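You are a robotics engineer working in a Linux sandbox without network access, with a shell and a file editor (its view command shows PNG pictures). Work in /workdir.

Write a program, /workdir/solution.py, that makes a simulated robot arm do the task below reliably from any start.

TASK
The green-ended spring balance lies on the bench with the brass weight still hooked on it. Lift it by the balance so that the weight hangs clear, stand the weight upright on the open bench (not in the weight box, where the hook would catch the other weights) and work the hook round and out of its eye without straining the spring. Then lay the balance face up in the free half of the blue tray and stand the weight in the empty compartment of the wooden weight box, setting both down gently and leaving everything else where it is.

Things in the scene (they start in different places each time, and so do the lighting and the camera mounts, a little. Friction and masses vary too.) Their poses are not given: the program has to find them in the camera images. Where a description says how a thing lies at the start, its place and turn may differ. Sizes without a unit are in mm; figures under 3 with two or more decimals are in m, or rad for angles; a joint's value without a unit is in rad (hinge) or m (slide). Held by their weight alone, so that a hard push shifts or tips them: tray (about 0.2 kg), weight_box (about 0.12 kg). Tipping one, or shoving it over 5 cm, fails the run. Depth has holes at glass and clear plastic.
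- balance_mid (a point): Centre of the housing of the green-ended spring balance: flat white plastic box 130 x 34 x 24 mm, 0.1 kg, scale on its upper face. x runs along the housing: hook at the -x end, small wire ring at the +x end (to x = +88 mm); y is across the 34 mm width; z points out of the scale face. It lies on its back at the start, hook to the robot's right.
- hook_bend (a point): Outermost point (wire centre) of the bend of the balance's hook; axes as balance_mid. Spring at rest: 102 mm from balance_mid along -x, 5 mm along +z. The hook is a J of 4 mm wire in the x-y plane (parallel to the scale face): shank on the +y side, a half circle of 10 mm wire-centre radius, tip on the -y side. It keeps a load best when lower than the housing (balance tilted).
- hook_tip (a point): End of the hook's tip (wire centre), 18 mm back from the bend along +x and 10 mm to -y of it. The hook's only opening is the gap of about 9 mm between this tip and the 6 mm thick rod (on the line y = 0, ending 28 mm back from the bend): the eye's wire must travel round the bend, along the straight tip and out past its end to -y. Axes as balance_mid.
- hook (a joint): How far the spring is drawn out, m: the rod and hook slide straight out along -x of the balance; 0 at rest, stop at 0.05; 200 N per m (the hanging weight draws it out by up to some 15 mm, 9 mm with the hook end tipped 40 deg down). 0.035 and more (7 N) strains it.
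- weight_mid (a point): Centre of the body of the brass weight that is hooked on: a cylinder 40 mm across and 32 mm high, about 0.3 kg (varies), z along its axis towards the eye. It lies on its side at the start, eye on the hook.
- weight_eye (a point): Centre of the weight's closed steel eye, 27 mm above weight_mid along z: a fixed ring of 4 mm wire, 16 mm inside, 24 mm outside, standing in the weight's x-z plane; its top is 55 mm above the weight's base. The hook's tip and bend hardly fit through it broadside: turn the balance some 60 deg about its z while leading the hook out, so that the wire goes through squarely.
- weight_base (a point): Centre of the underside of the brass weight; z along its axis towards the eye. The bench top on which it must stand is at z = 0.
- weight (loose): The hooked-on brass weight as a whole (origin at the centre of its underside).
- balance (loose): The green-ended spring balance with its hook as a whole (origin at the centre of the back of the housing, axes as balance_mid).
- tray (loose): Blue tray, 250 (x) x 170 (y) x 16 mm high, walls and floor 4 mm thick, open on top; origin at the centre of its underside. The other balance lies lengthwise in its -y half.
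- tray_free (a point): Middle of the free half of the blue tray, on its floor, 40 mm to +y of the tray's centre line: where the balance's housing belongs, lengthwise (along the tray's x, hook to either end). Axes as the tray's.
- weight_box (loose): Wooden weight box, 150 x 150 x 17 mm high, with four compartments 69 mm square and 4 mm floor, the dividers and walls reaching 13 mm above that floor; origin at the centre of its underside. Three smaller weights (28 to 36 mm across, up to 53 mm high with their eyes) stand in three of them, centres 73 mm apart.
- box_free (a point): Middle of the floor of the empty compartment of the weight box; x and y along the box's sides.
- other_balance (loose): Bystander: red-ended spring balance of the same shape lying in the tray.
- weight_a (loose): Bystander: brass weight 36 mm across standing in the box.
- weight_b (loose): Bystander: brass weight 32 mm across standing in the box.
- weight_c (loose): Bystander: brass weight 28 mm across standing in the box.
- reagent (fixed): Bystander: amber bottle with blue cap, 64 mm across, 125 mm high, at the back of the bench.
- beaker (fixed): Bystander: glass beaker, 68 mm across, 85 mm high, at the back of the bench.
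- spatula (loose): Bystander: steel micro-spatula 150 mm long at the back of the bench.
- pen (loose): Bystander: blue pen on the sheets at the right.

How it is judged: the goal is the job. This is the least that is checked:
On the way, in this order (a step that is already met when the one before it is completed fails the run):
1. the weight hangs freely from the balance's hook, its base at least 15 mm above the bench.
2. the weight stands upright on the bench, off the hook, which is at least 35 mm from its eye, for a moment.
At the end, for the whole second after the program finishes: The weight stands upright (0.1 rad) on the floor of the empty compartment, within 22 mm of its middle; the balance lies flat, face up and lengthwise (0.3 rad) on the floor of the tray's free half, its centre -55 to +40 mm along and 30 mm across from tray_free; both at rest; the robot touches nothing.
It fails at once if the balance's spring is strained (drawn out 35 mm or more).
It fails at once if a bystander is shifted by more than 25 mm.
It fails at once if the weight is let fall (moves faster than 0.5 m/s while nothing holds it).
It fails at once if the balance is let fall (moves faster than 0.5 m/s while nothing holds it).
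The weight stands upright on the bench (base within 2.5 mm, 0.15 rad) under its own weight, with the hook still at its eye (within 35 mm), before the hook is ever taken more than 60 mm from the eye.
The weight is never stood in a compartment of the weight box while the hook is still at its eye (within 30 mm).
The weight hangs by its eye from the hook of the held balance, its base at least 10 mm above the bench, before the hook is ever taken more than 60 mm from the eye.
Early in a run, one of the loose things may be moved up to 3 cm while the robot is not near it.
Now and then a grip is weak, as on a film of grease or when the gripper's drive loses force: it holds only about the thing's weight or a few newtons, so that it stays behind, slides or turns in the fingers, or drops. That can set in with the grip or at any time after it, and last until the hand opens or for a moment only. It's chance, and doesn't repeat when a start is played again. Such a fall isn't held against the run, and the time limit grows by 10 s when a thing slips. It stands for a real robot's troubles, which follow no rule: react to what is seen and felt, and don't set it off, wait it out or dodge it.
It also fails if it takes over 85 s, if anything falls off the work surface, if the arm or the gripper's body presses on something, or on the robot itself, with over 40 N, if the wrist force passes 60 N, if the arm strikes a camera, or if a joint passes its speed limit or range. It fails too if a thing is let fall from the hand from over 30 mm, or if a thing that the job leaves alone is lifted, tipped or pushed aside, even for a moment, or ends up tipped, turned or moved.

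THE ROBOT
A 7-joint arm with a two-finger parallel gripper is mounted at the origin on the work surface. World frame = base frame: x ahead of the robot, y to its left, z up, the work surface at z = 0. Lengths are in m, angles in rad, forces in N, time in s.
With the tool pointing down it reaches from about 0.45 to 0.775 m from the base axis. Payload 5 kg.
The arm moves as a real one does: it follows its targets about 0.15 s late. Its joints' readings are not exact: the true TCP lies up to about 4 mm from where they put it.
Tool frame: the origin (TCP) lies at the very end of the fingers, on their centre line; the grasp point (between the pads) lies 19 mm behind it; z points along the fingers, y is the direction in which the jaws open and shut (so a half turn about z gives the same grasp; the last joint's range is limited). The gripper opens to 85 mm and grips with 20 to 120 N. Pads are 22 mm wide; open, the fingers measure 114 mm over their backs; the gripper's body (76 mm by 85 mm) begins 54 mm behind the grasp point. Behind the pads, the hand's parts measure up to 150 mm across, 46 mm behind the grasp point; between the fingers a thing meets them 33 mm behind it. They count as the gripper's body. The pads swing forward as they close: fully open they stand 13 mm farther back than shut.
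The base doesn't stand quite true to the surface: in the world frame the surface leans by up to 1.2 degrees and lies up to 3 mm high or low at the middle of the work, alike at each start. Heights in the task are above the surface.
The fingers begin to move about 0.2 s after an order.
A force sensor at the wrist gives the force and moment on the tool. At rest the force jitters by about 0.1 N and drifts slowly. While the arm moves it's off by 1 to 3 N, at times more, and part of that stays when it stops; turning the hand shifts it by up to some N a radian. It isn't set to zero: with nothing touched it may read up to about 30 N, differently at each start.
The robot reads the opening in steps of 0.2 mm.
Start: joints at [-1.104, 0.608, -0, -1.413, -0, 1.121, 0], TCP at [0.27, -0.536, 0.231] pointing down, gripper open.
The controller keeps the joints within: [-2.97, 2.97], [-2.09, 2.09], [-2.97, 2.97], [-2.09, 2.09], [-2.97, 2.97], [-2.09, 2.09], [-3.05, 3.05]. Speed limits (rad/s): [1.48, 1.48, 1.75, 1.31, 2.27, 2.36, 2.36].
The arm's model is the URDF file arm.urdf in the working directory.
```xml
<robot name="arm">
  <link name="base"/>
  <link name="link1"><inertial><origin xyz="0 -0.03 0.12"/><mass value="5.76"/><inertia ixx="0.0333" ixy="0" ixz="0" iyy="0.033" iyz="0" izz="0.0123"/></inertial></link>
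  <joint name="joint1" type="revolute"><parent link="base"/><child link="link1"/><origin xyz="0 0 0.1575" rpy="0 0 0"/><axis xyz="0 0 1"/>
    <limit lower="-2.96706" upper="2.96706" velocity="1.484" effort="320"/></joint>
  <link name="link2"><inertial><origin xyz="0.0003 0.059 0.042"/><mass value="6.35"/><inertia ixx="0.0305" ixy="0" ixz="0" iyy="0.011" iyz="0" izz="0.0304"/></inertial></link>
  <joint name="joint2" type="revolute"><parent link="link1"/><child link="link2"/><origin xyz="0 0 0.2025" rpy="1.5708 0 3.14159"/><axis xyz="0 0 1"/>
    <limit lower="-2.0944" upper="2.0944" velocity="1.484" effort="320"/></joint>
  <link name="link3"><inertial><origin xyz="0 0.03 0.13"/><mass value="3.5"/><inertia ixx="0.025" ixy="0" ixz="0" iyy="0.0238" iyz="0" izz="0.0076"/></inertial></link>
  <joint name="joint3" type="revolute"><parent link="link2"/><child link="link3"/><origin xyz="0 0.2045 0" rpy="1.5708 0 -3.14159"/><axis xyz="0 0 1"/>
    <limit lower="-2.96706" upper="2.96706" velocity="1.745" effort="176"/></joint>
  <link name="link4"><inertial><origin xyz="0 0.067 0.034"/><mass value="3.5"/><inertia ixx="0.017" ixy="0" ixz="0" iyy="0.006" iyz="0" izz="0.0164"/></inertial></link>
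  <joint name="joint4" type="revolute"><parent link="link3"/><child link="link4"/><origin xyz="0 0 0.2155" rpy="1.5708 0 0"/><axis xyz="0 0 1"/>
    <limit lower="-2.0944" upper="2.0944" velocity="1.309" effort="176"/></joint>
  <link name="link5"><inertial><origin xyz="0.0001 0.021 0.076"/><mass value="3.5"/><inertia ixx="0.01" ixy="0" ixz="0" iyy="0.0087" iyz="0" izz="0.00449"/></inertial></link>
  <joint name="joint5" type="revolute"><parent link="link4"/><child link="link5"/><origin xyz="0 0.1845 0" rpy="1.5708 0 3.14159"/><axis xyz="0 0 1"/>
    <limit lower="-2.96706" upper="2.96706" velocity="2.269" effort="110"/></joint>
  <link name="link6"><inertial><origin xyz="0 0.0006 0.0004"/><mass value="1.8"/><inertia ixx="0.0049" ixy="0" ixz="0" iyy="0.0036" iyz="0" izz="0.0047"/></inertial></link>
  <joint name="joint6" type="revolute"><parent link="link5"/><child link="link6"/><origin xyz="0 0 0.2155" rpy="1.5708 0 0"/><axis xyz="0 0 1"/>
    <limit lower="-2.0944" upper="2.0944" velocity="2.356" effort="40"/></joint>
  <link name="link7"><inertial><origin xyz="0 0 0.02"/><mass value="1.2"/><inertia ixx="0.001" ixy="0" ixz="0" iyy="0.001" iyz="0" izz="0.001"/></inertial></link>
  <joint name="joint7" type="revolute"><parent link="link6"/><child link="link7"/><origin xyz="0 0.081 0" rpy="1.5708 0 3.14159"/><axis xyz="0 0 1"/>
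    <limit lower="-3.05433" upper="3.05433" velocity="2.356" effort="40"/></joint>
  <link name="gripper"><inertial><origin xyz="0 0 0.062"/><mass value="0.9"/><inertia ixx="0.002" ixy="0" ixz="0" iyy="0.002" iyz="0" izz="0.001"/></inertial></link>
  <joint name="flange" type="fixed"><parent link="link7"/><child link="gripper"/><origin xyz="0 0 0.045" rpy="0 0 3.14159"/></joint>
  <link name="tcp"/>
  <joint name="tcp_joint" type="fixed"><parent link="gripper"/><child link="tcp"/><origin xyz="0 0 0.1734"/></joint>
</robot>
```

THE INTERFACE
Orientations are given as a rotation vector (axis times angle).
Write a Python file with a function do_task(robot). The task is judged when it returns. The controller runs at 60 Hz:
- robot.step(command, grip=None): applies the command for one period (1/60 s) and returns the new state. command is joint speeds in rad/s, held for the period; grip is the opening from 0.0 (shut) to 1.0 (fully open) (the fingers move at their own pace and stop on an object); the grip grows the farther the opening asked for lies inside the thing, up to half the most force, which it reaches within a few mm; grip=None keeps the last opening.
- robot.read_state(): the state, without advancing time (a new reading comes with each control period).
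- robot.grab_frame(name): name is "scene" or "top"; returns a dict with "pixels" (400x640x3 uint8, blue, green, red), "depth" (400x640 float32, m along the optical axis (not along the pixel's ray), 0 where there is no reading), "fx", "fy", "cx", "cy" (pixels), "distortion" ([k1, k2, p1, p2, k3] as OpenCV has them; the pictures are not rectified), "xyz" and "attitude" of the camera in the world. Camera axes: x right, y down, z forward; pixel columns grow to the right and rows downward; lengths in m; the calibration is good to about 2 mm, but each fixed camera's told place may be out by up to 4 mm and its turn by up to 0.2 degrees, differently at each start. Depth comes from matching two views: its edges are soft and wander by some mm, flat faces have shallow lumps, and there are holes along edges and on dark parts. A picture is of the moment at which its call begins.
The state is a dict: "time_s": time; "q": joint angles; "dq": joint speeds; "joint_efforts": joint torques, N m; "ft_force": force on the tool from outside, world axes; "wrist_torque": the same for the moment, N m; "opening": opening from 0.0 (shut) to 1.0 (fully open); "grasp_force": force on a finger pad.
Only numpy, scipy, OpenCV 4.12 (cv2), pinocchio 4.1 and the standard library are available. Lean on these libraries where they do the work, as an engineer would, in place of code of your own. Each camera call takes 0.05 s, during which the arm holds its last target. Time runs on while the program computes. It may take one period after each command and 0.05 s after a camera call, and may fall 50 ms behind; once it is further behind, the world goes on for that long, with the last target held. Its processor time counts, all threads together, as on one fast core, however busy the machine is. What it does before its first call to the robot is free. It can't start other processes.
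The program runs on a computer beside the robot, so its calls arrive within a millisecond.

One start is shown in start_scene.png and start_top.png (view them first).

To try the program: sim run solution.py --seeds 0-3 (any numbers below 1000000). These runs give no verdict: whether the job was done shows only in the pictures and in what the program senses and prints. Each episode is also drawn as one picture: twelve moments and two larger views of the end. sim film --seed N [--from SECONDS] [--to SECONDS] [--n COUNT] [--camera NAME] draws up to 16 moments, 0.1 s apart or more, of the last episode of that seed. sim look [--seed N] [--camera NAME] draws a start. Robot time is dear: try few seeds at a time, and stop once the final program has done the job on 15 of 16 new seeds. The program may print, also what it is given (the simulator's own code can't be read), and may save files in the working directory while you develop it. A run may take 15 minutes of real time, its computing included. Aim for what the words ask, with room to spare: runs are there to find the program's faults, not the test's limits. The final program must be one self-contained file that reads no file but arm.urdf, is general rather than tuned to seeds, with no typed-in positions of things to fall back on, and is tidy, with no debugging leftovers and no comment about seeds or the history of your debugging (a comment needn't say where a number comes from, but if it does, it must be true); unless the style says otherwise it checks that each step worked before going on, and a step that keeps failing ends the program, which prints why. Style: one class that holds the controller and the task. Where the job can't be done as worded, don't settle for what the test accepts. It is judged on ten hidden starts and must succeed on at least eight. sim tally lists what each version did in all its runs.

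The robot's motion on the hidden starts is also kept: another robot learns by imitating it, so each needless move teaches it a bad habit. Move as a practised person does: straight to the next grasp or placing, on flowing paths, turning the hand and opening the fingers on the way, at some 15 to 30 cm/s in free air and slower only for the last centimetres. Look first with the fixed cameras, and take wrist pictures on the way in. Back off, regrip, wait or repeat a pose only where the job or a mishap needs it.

View /workdir/start_scene.png

View /workdir/start_top.png

```bash
cd /workdir; ls -la; sim --help; sim run --help; sim film --help; sim look --help; nproc; python3 -c "import matplotlib; print('mpl')"
```

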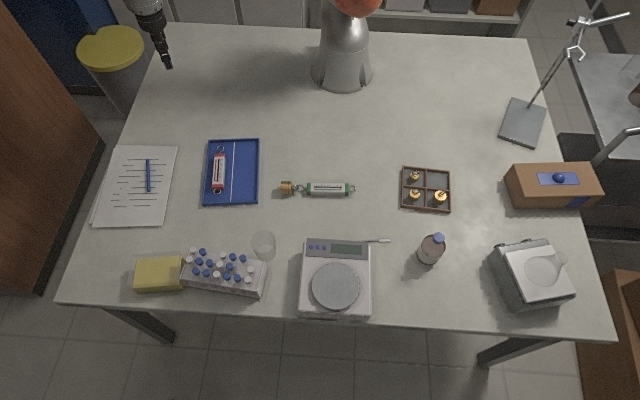

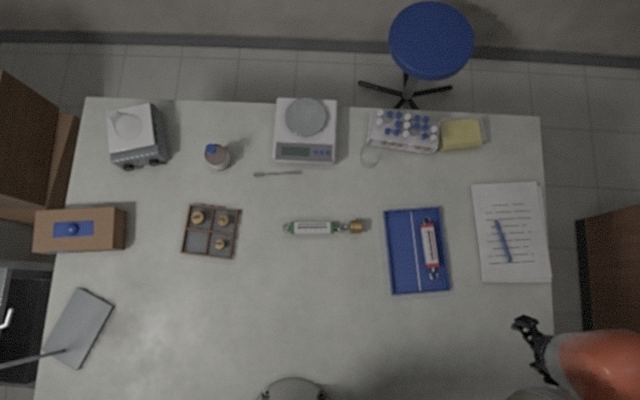

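```text
total 680
drwxr-xr-x  3 agent agent   4096 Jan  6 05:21 .
drwxr-xr-x 23 root  root    4096 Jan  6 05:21 ..
-rw-r--r--  1 agent agent   3293 Jan  1  1970 arm.urdf
drwxr-xr-x  2 agent agent   4096 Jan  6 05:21 pics
-rw-r--r--  1 agent agent 348926 Jan  1  1970 start_scene.png
-rw-r--r--  1 agent agent 326926 Jan  1  1970 start_top.png
usage: sim [-h] {run,look,film,tally} ...

positional arguments:
  {run,look,film,tally}

options:
  -h, --help            show this help message and exit
usage: sim run [-h] [--seeds SEEDS] [--film] program

positional arguments:
  program

options:
  -h, --help     show this help message and exit
  --seeds SEEDS
  --film
usage: sim film [-h] [--seed SEED] [--from START] [--to STOP] [--n N]
                [--camera CAMERA]

options:
  -h, --help       show this help message and exit
  --seed SEED
  --from START
  --to STOP
  --n N
  --camera CAMERA
usage: sim look [-h] [--seed SEED] [--camera CAMERA]

options:
  -h, --help       show this help message and exit
  --seed SEED
  --camera CAMERA
4
Traceback (most recent call last):
  File "<string>", line 1, in <module>
    import matplotlib; print('mpl')
    ^^^^^^^^^^^^^^^^^
ModuleNotFoundError: No module named 'matplotlib'
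```

```bash
cd /workdir; mkdir -p data; cat > grab.py <<'E'
import pickle, numpy as np, time, os
def do_task(robot):
    s=robot.read_state(); print(s)
    fr={n:[robot.grab_frame(n) for i in range(4)] for n in ("scene","top")}
    k=len(os.listdir('data'))
    for n in fr:
        print(n,{a:b for a,b in fr[n][0].items() if a not in('pixels','depth')})
    pickle.dump(fr,open('data/f%d_%d.pkl'%(k,os.getpid()),'wb'))
E
time sim run grab.py --seeds 0; ls data pics; sim look --seed 1; sim look --seed 1 --camera foo; sim tally
```

```text
seed 0: ran (1.7 s)
  peaks (forces smoothed over 0.04 s; joint_speed as a share of its limit): {'wrist_N': 0.03, 'joint_speed': 0.0}
  printed:
    {'time_s': 0.0, 'q': array([-1.10400477e+00,  6.07797605e-01,  9.20518365e-06, -1.41319777e+00,
           -1.49310515e-07,  1.12058769e+00,  9.10763240e-06]), 'dq': array([-0.00072631, -0.00044003, -0.00074478, -0.00019217,  0.00052128,
            0.00162273,  0.00014107]), 'joint_efforts': array([ 3.64687992e-01, -5.75673123e+01, -3.31362136e-01,  2.40926255e+01,
           -6.36794649e-01, -4.21549604e-02,  1.30970898e-02]), 'ft_force': array([  7.08046687,  13.73149868, -23.00809567]), 'wrist_torque': array([ 0.42739805, -0.02629195,  0.11462631]), 'grasp_force': 0.0, 'opening': 0.9996955503512881}
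    scene {'fx': 389.7826840895219, 'fy': 389.7826840895219, 'cx': 315.5580565500436, 'cy': 205.6584344647221, 'distortion': array([0.00285468, 0.        , 0.        , 0.        , 0.        ]), 'xyz': array([ 1.20328352, -0.03004839,  1.06431078]), 'attitude': array([-1.8330948 , -2.02454625,  0.52117751])}
    top {'fx': 392.5147574871457, 'fy': 392.5147574871457, 'cx': 323.7016136564756, 'cy': 202.1599539419408, 'distortion': array([-0.04224671,  0.        ,  0.        ,  0.        ,  0.        ]), 'xyz': array([ 0.39578274, -0.09357558,  1.16313162]), 'attitude': array([-2.08147616,  2.13409413, -0.20482882])}
1 run
data:
f0_887.pkl

pics:
picture: /workdir/pics/look_1.png
version 1, grab.py: 1 runs, on seeds 0; peak wrist force 0 N, highest fall 0 mm, largest shift of a thing to be left alone 0 mm
The program as it stands hasn't run.

real	0m6.154s
user	0m0.029s
sys	0m0.000s
refused: cameras: scene, top
```

```bash
cd /workdir; rm data/*; for s in 0 1 2 3 4 5 6 7; do sim run grab.py --seeds $s >/dev/null; done; ls data pics; cat > look.py <<'E'
import pickle,glob,numpy as np,cv2
from scipy.spatial.transform import Rotation as Ro
def ortho(f,z,x0,x1,y0,y1,res,key='pixels'):
    X,Y=np.meshgrid(np.arange(x1,x0,-res),np.arange(y1,y0,-res),indexing='ij')
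    P=np.stack([X,Y,X*0+z],-1).reshape(-1,3)
    R=Ro.from_rotvec(f['attitude']).as_matrix()
    c=(P-f['xyz'])@R; u=c[:,:2]/c[:,2:]; r2=(u**2).sum(1,keepdims=True); u=u*(1+f['distortion'][0]*r2)
    mx=(u[:,0]*f['fx']+f['cx']).reshape(X.shape).astype('f4'); my=(u[:,1]*f['fy']+f['cy']).reshape(X.shape).astype('f4')
    return cv2.remap(f[key],mx,my,cv2.INTER_CUBIC)
def cloud(f):
    v,u=np.mgrid[:400,:640]
    K=np.array([[f['fx'],0,f['cx']],[0,f['fy'],f['cy']],[0,0,1]])
    n=cv2.undistortPoints(np.stack([u,v],-1).reshape(-1,1,2).astype('f4'),K,f['distortion']).reshape(400,640,2)
    c=np.dstack([n,np.ones((400,640))])*f['depth'][...,None]
    return c@Ro.from_rotvec(f['attitude']).as_matrix().T+f['xyz']
if __name__=='__main__':
  rows=[]
  for p in sorted(glob.glob('data/f*.pkl')):
    fr=pickle.load(open(p,'rb')); r=[]
    for n in ('top','scene'):
        f=dict(fr[n][0]); f['pixels']=np.mean([g['pixels'] for g in fr[n]],0).astype('u1')
        r.append(ortho(f,0.01,0.40,0.76,-0.45,0.42,0.001))
    rows.append(np.hstack(r))
  cv2.imwrite('pics/o1.png',np.vstack(rows[:4]));cv2.imwrite('pics/o2.png',np.vstack(rows[4:]))
E
python3 look.py
```

View /workdir/pics/o1.png

View /workdir/pics/o2.png

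```text
data:
f0_1306.pkl
f1_1313.pkl
f2_1665.pkl
f3_2017.pkl
f4_2369.pkl
f5_2721.pkl
f6_3073.pkl
f7_3425.pkl

pics:
look_1.png
```

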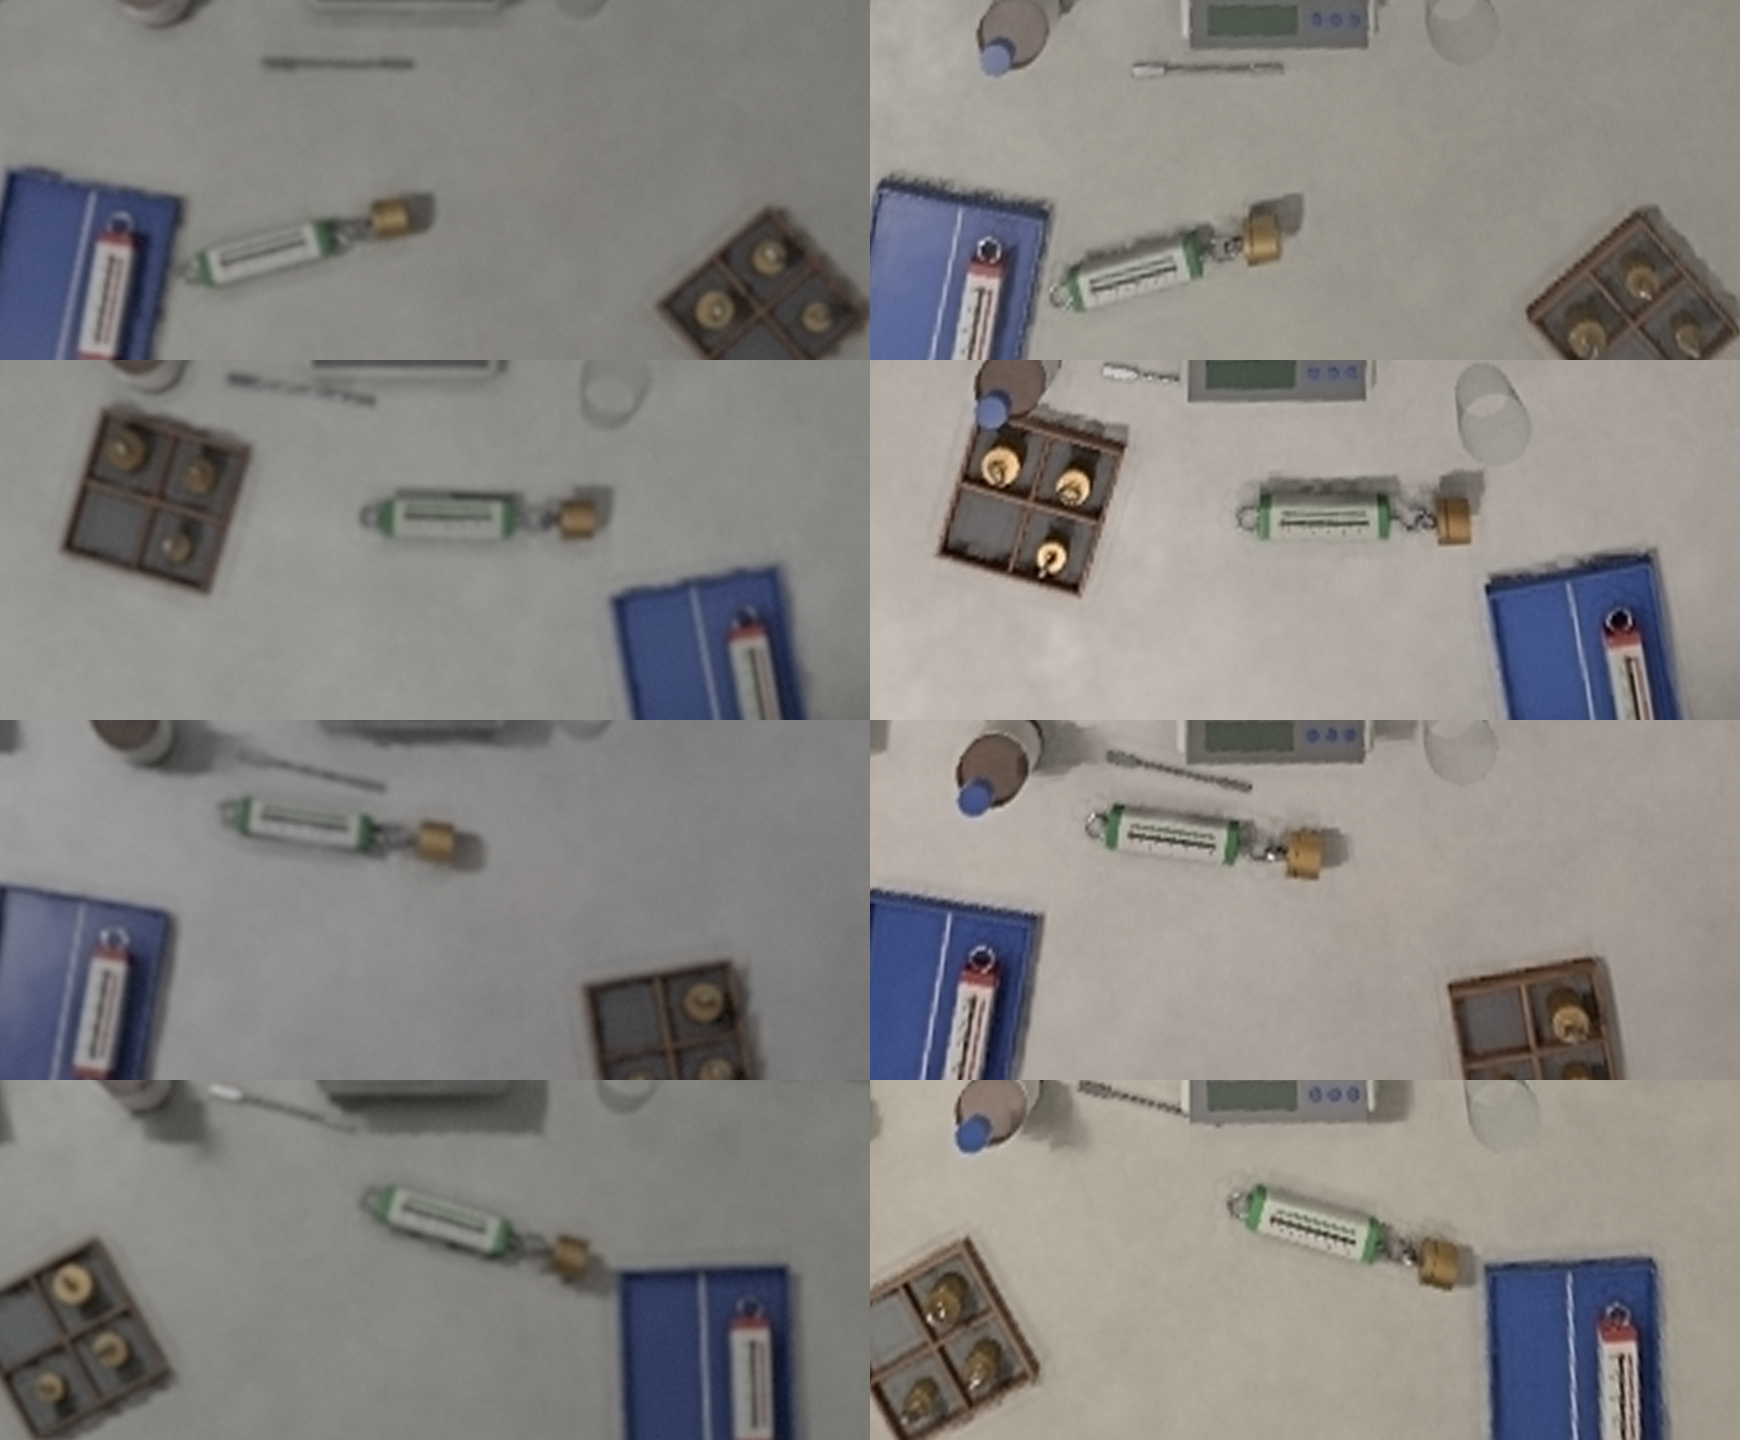

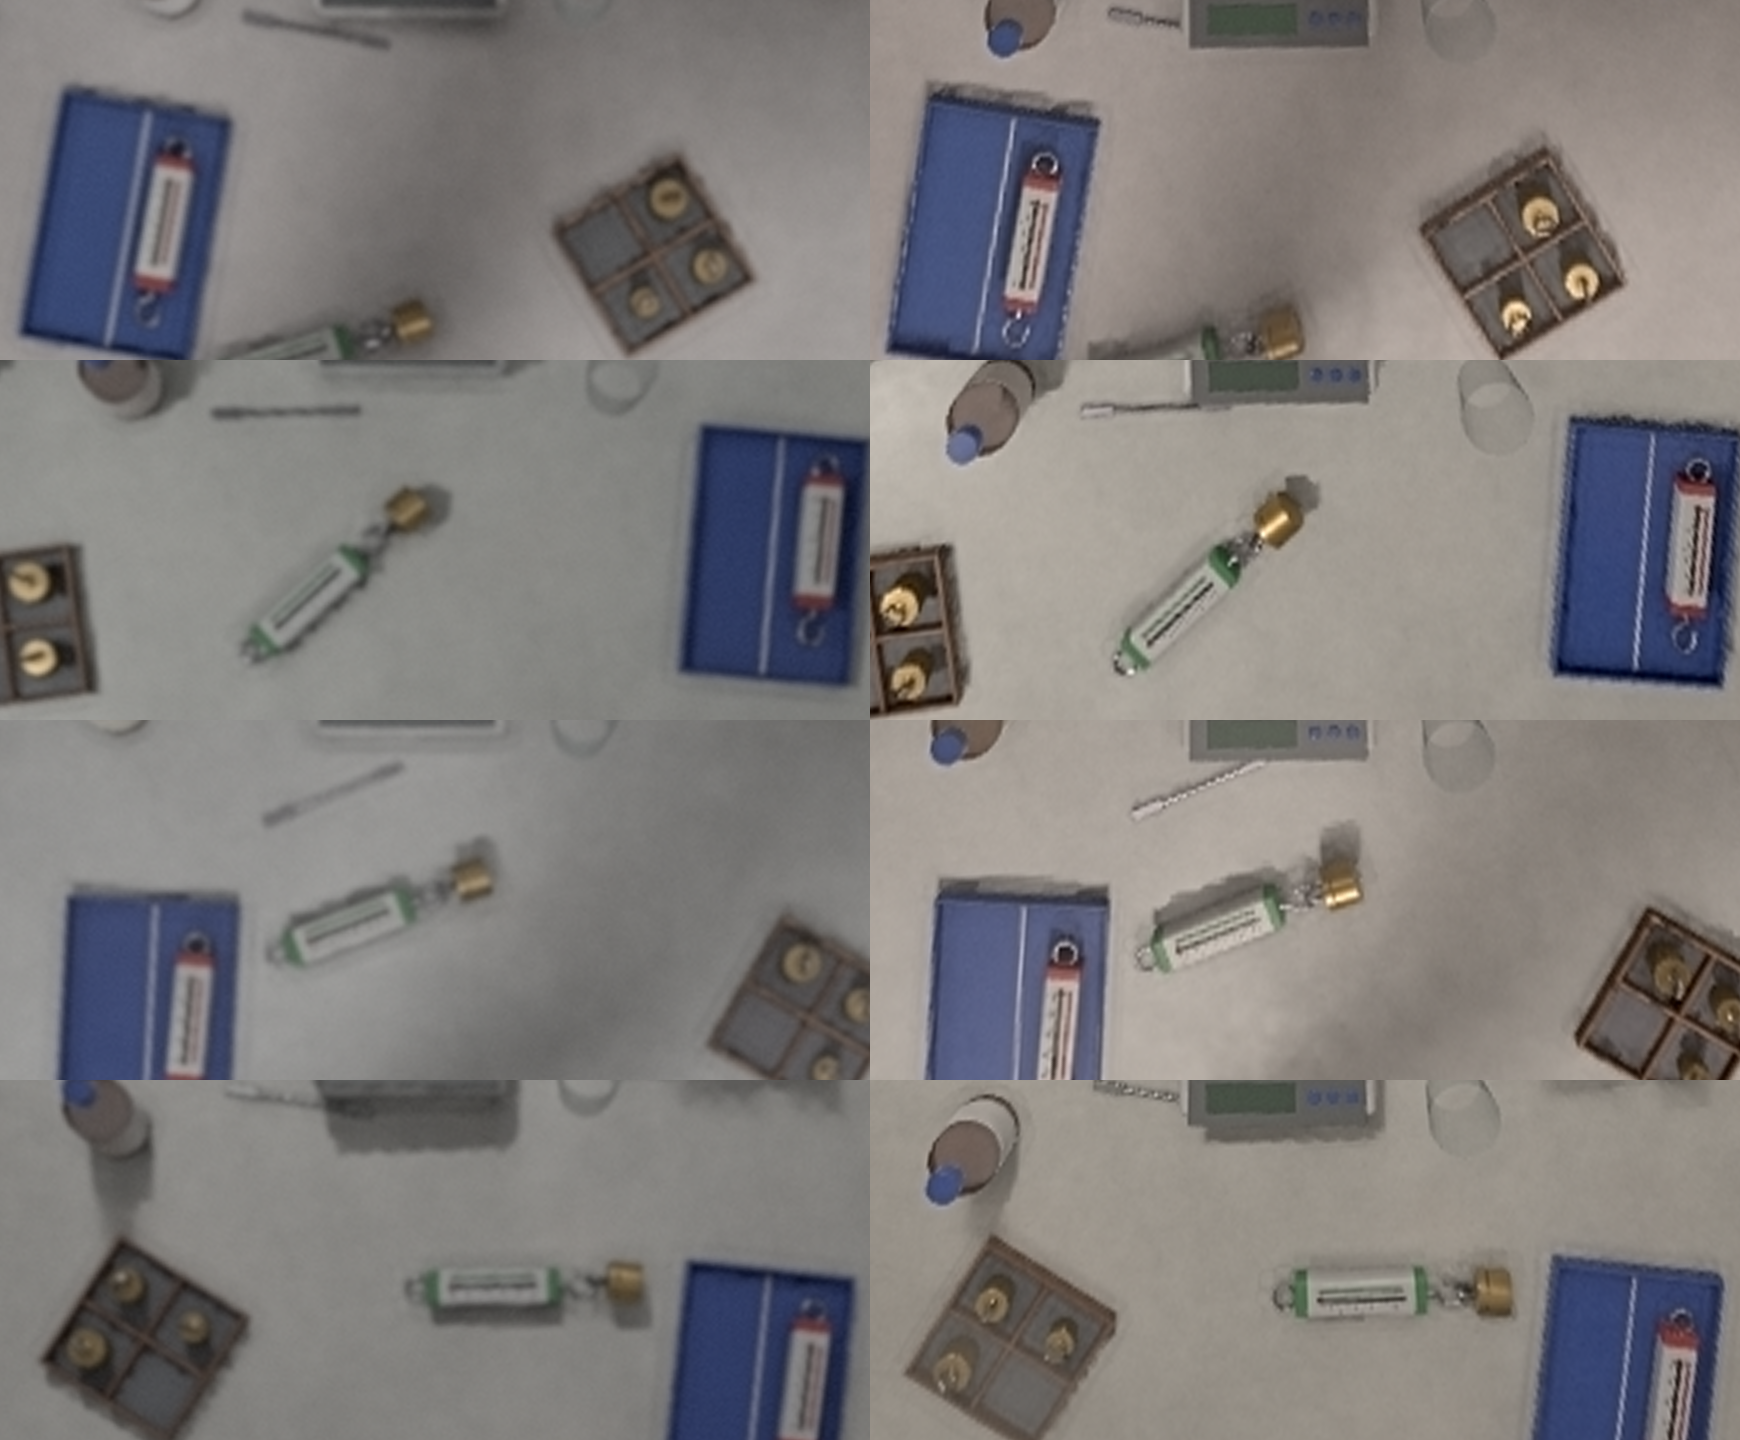

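```bash
cd /workdir; cat > l2.py <<'E'
from look import *
rows=[]
for p in sorted(glob.glob('data/f*.pkl')):
    fr=pickle.load(open(p,'rb')); r=[]
    for n in ('top','scene'):
        f=dict(fr[n][0]); P=cloud(f); m=(f['depth']>0)&(abs(P[...,2])<0.02)&(P[...,0]>0.25)&(P[...,0]<0.75)&(abs(P[...,1])<0.5)
        Q=P[m]; 
        for it in range(6):
            A=np.c_[Q[:,0]-0.55,Q[:,1],np.ones(len(Q))]; c=np.linalg.lstsq(A,Q[:,2],rcond=None)[0]; e=Q[:,2]-A@c; Q=Q[abs(e)<2*e.std()]
        print(p,n,np.round(c*1000,1),round(e.std()*1000,2), np.abs(fr[n][0]['depth']-fr[n][1]['depth'])[m].mean())
        h=P[...,2]-(c[0]*(P[...,0]-.55)+c[1]*P[...,1]+c[2]); im=cv2.applyColorMap(np.clip((h+.01)/.06*255,0,255).astype('u1'),cv2.COLORMAP_JET); im[f['depth']==0]=0
        f['h']=im; r.append(ortho(f,0.01,0.25,0.85,-0.55,0.55,0.00125,'h'))
    rows.append(np.hstack(r))
cv2.imwrite('pics/o1.png',np.vstack(rows[:3]))
fr=pickle.load(open(sorted(glob.glob('data/f*.pkl'))[1],'rb'))
r=[]
for n in ('top','scene'):
    f=dict(fr[n][0]); r.append(ortho(f,0.02,0.54,0.66,-0.22,0.08,0.0003))
cv2.imwrite('pics/o2.png',np.vstack(r))
E
python3 l2.py
```

View /workdir/pics/o1.png

View /workdir/pics/o2.png

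View /workdir/pics/look_1.png

```text
data/f0_1306.pkl top [-14.4  14.8   0. ] 2.17 0.0071468945
data/f0_1306.pkl scene [-18.4  15.    6.7] 2.15 0.008918318
data/f1_1313.pkl top [-14.9  15.6   3.2] 2.27 0.0075905225
data/f1_1313.pkl scene [-12.4  13.8   4. ] 2.19 0.00871103
data/f2_1665.pkl top [-12.   12.5   1.9] 2.23 0.0073609925
data/f2_1665.pkl scene [-15.4  17.1   3. ] 2.27 0.008851403
data/f3_2017.pkl top [-14.4  10.1   0.3] 2.31 0.007716768
data/f3_2017.pkl scene [-13.9  10.9   0.2] 2.27 0.008456282
data/f4_2369.pkl top [-14.9  12.8  -1.5] 2.29 0.0075898687
data/f4_2369.pkl scene [-13.6  13.3   9.9] 2.12 0.008425877
data/f5_2721.pkl top [-13.8  12.8   3.3] 2.19 0.007237039
data/f5_2721.pkl scene [-14.6  11.2   0.1] 2.31 0.00894941
data/f6_3073.pkl top [-14.    9.6   5. ] 2.21 0.0080253575
data/f6_3073.pkl scene [-12.3  12.3   2.4] 2.26 0.008399269
data/f7_3425.pkl top [-13.   11.    0.3] 2.26 0.00737343
data/f7_3425.pkl scene [-16.1  12.2   3.1] 2.15 0.0076606493
```

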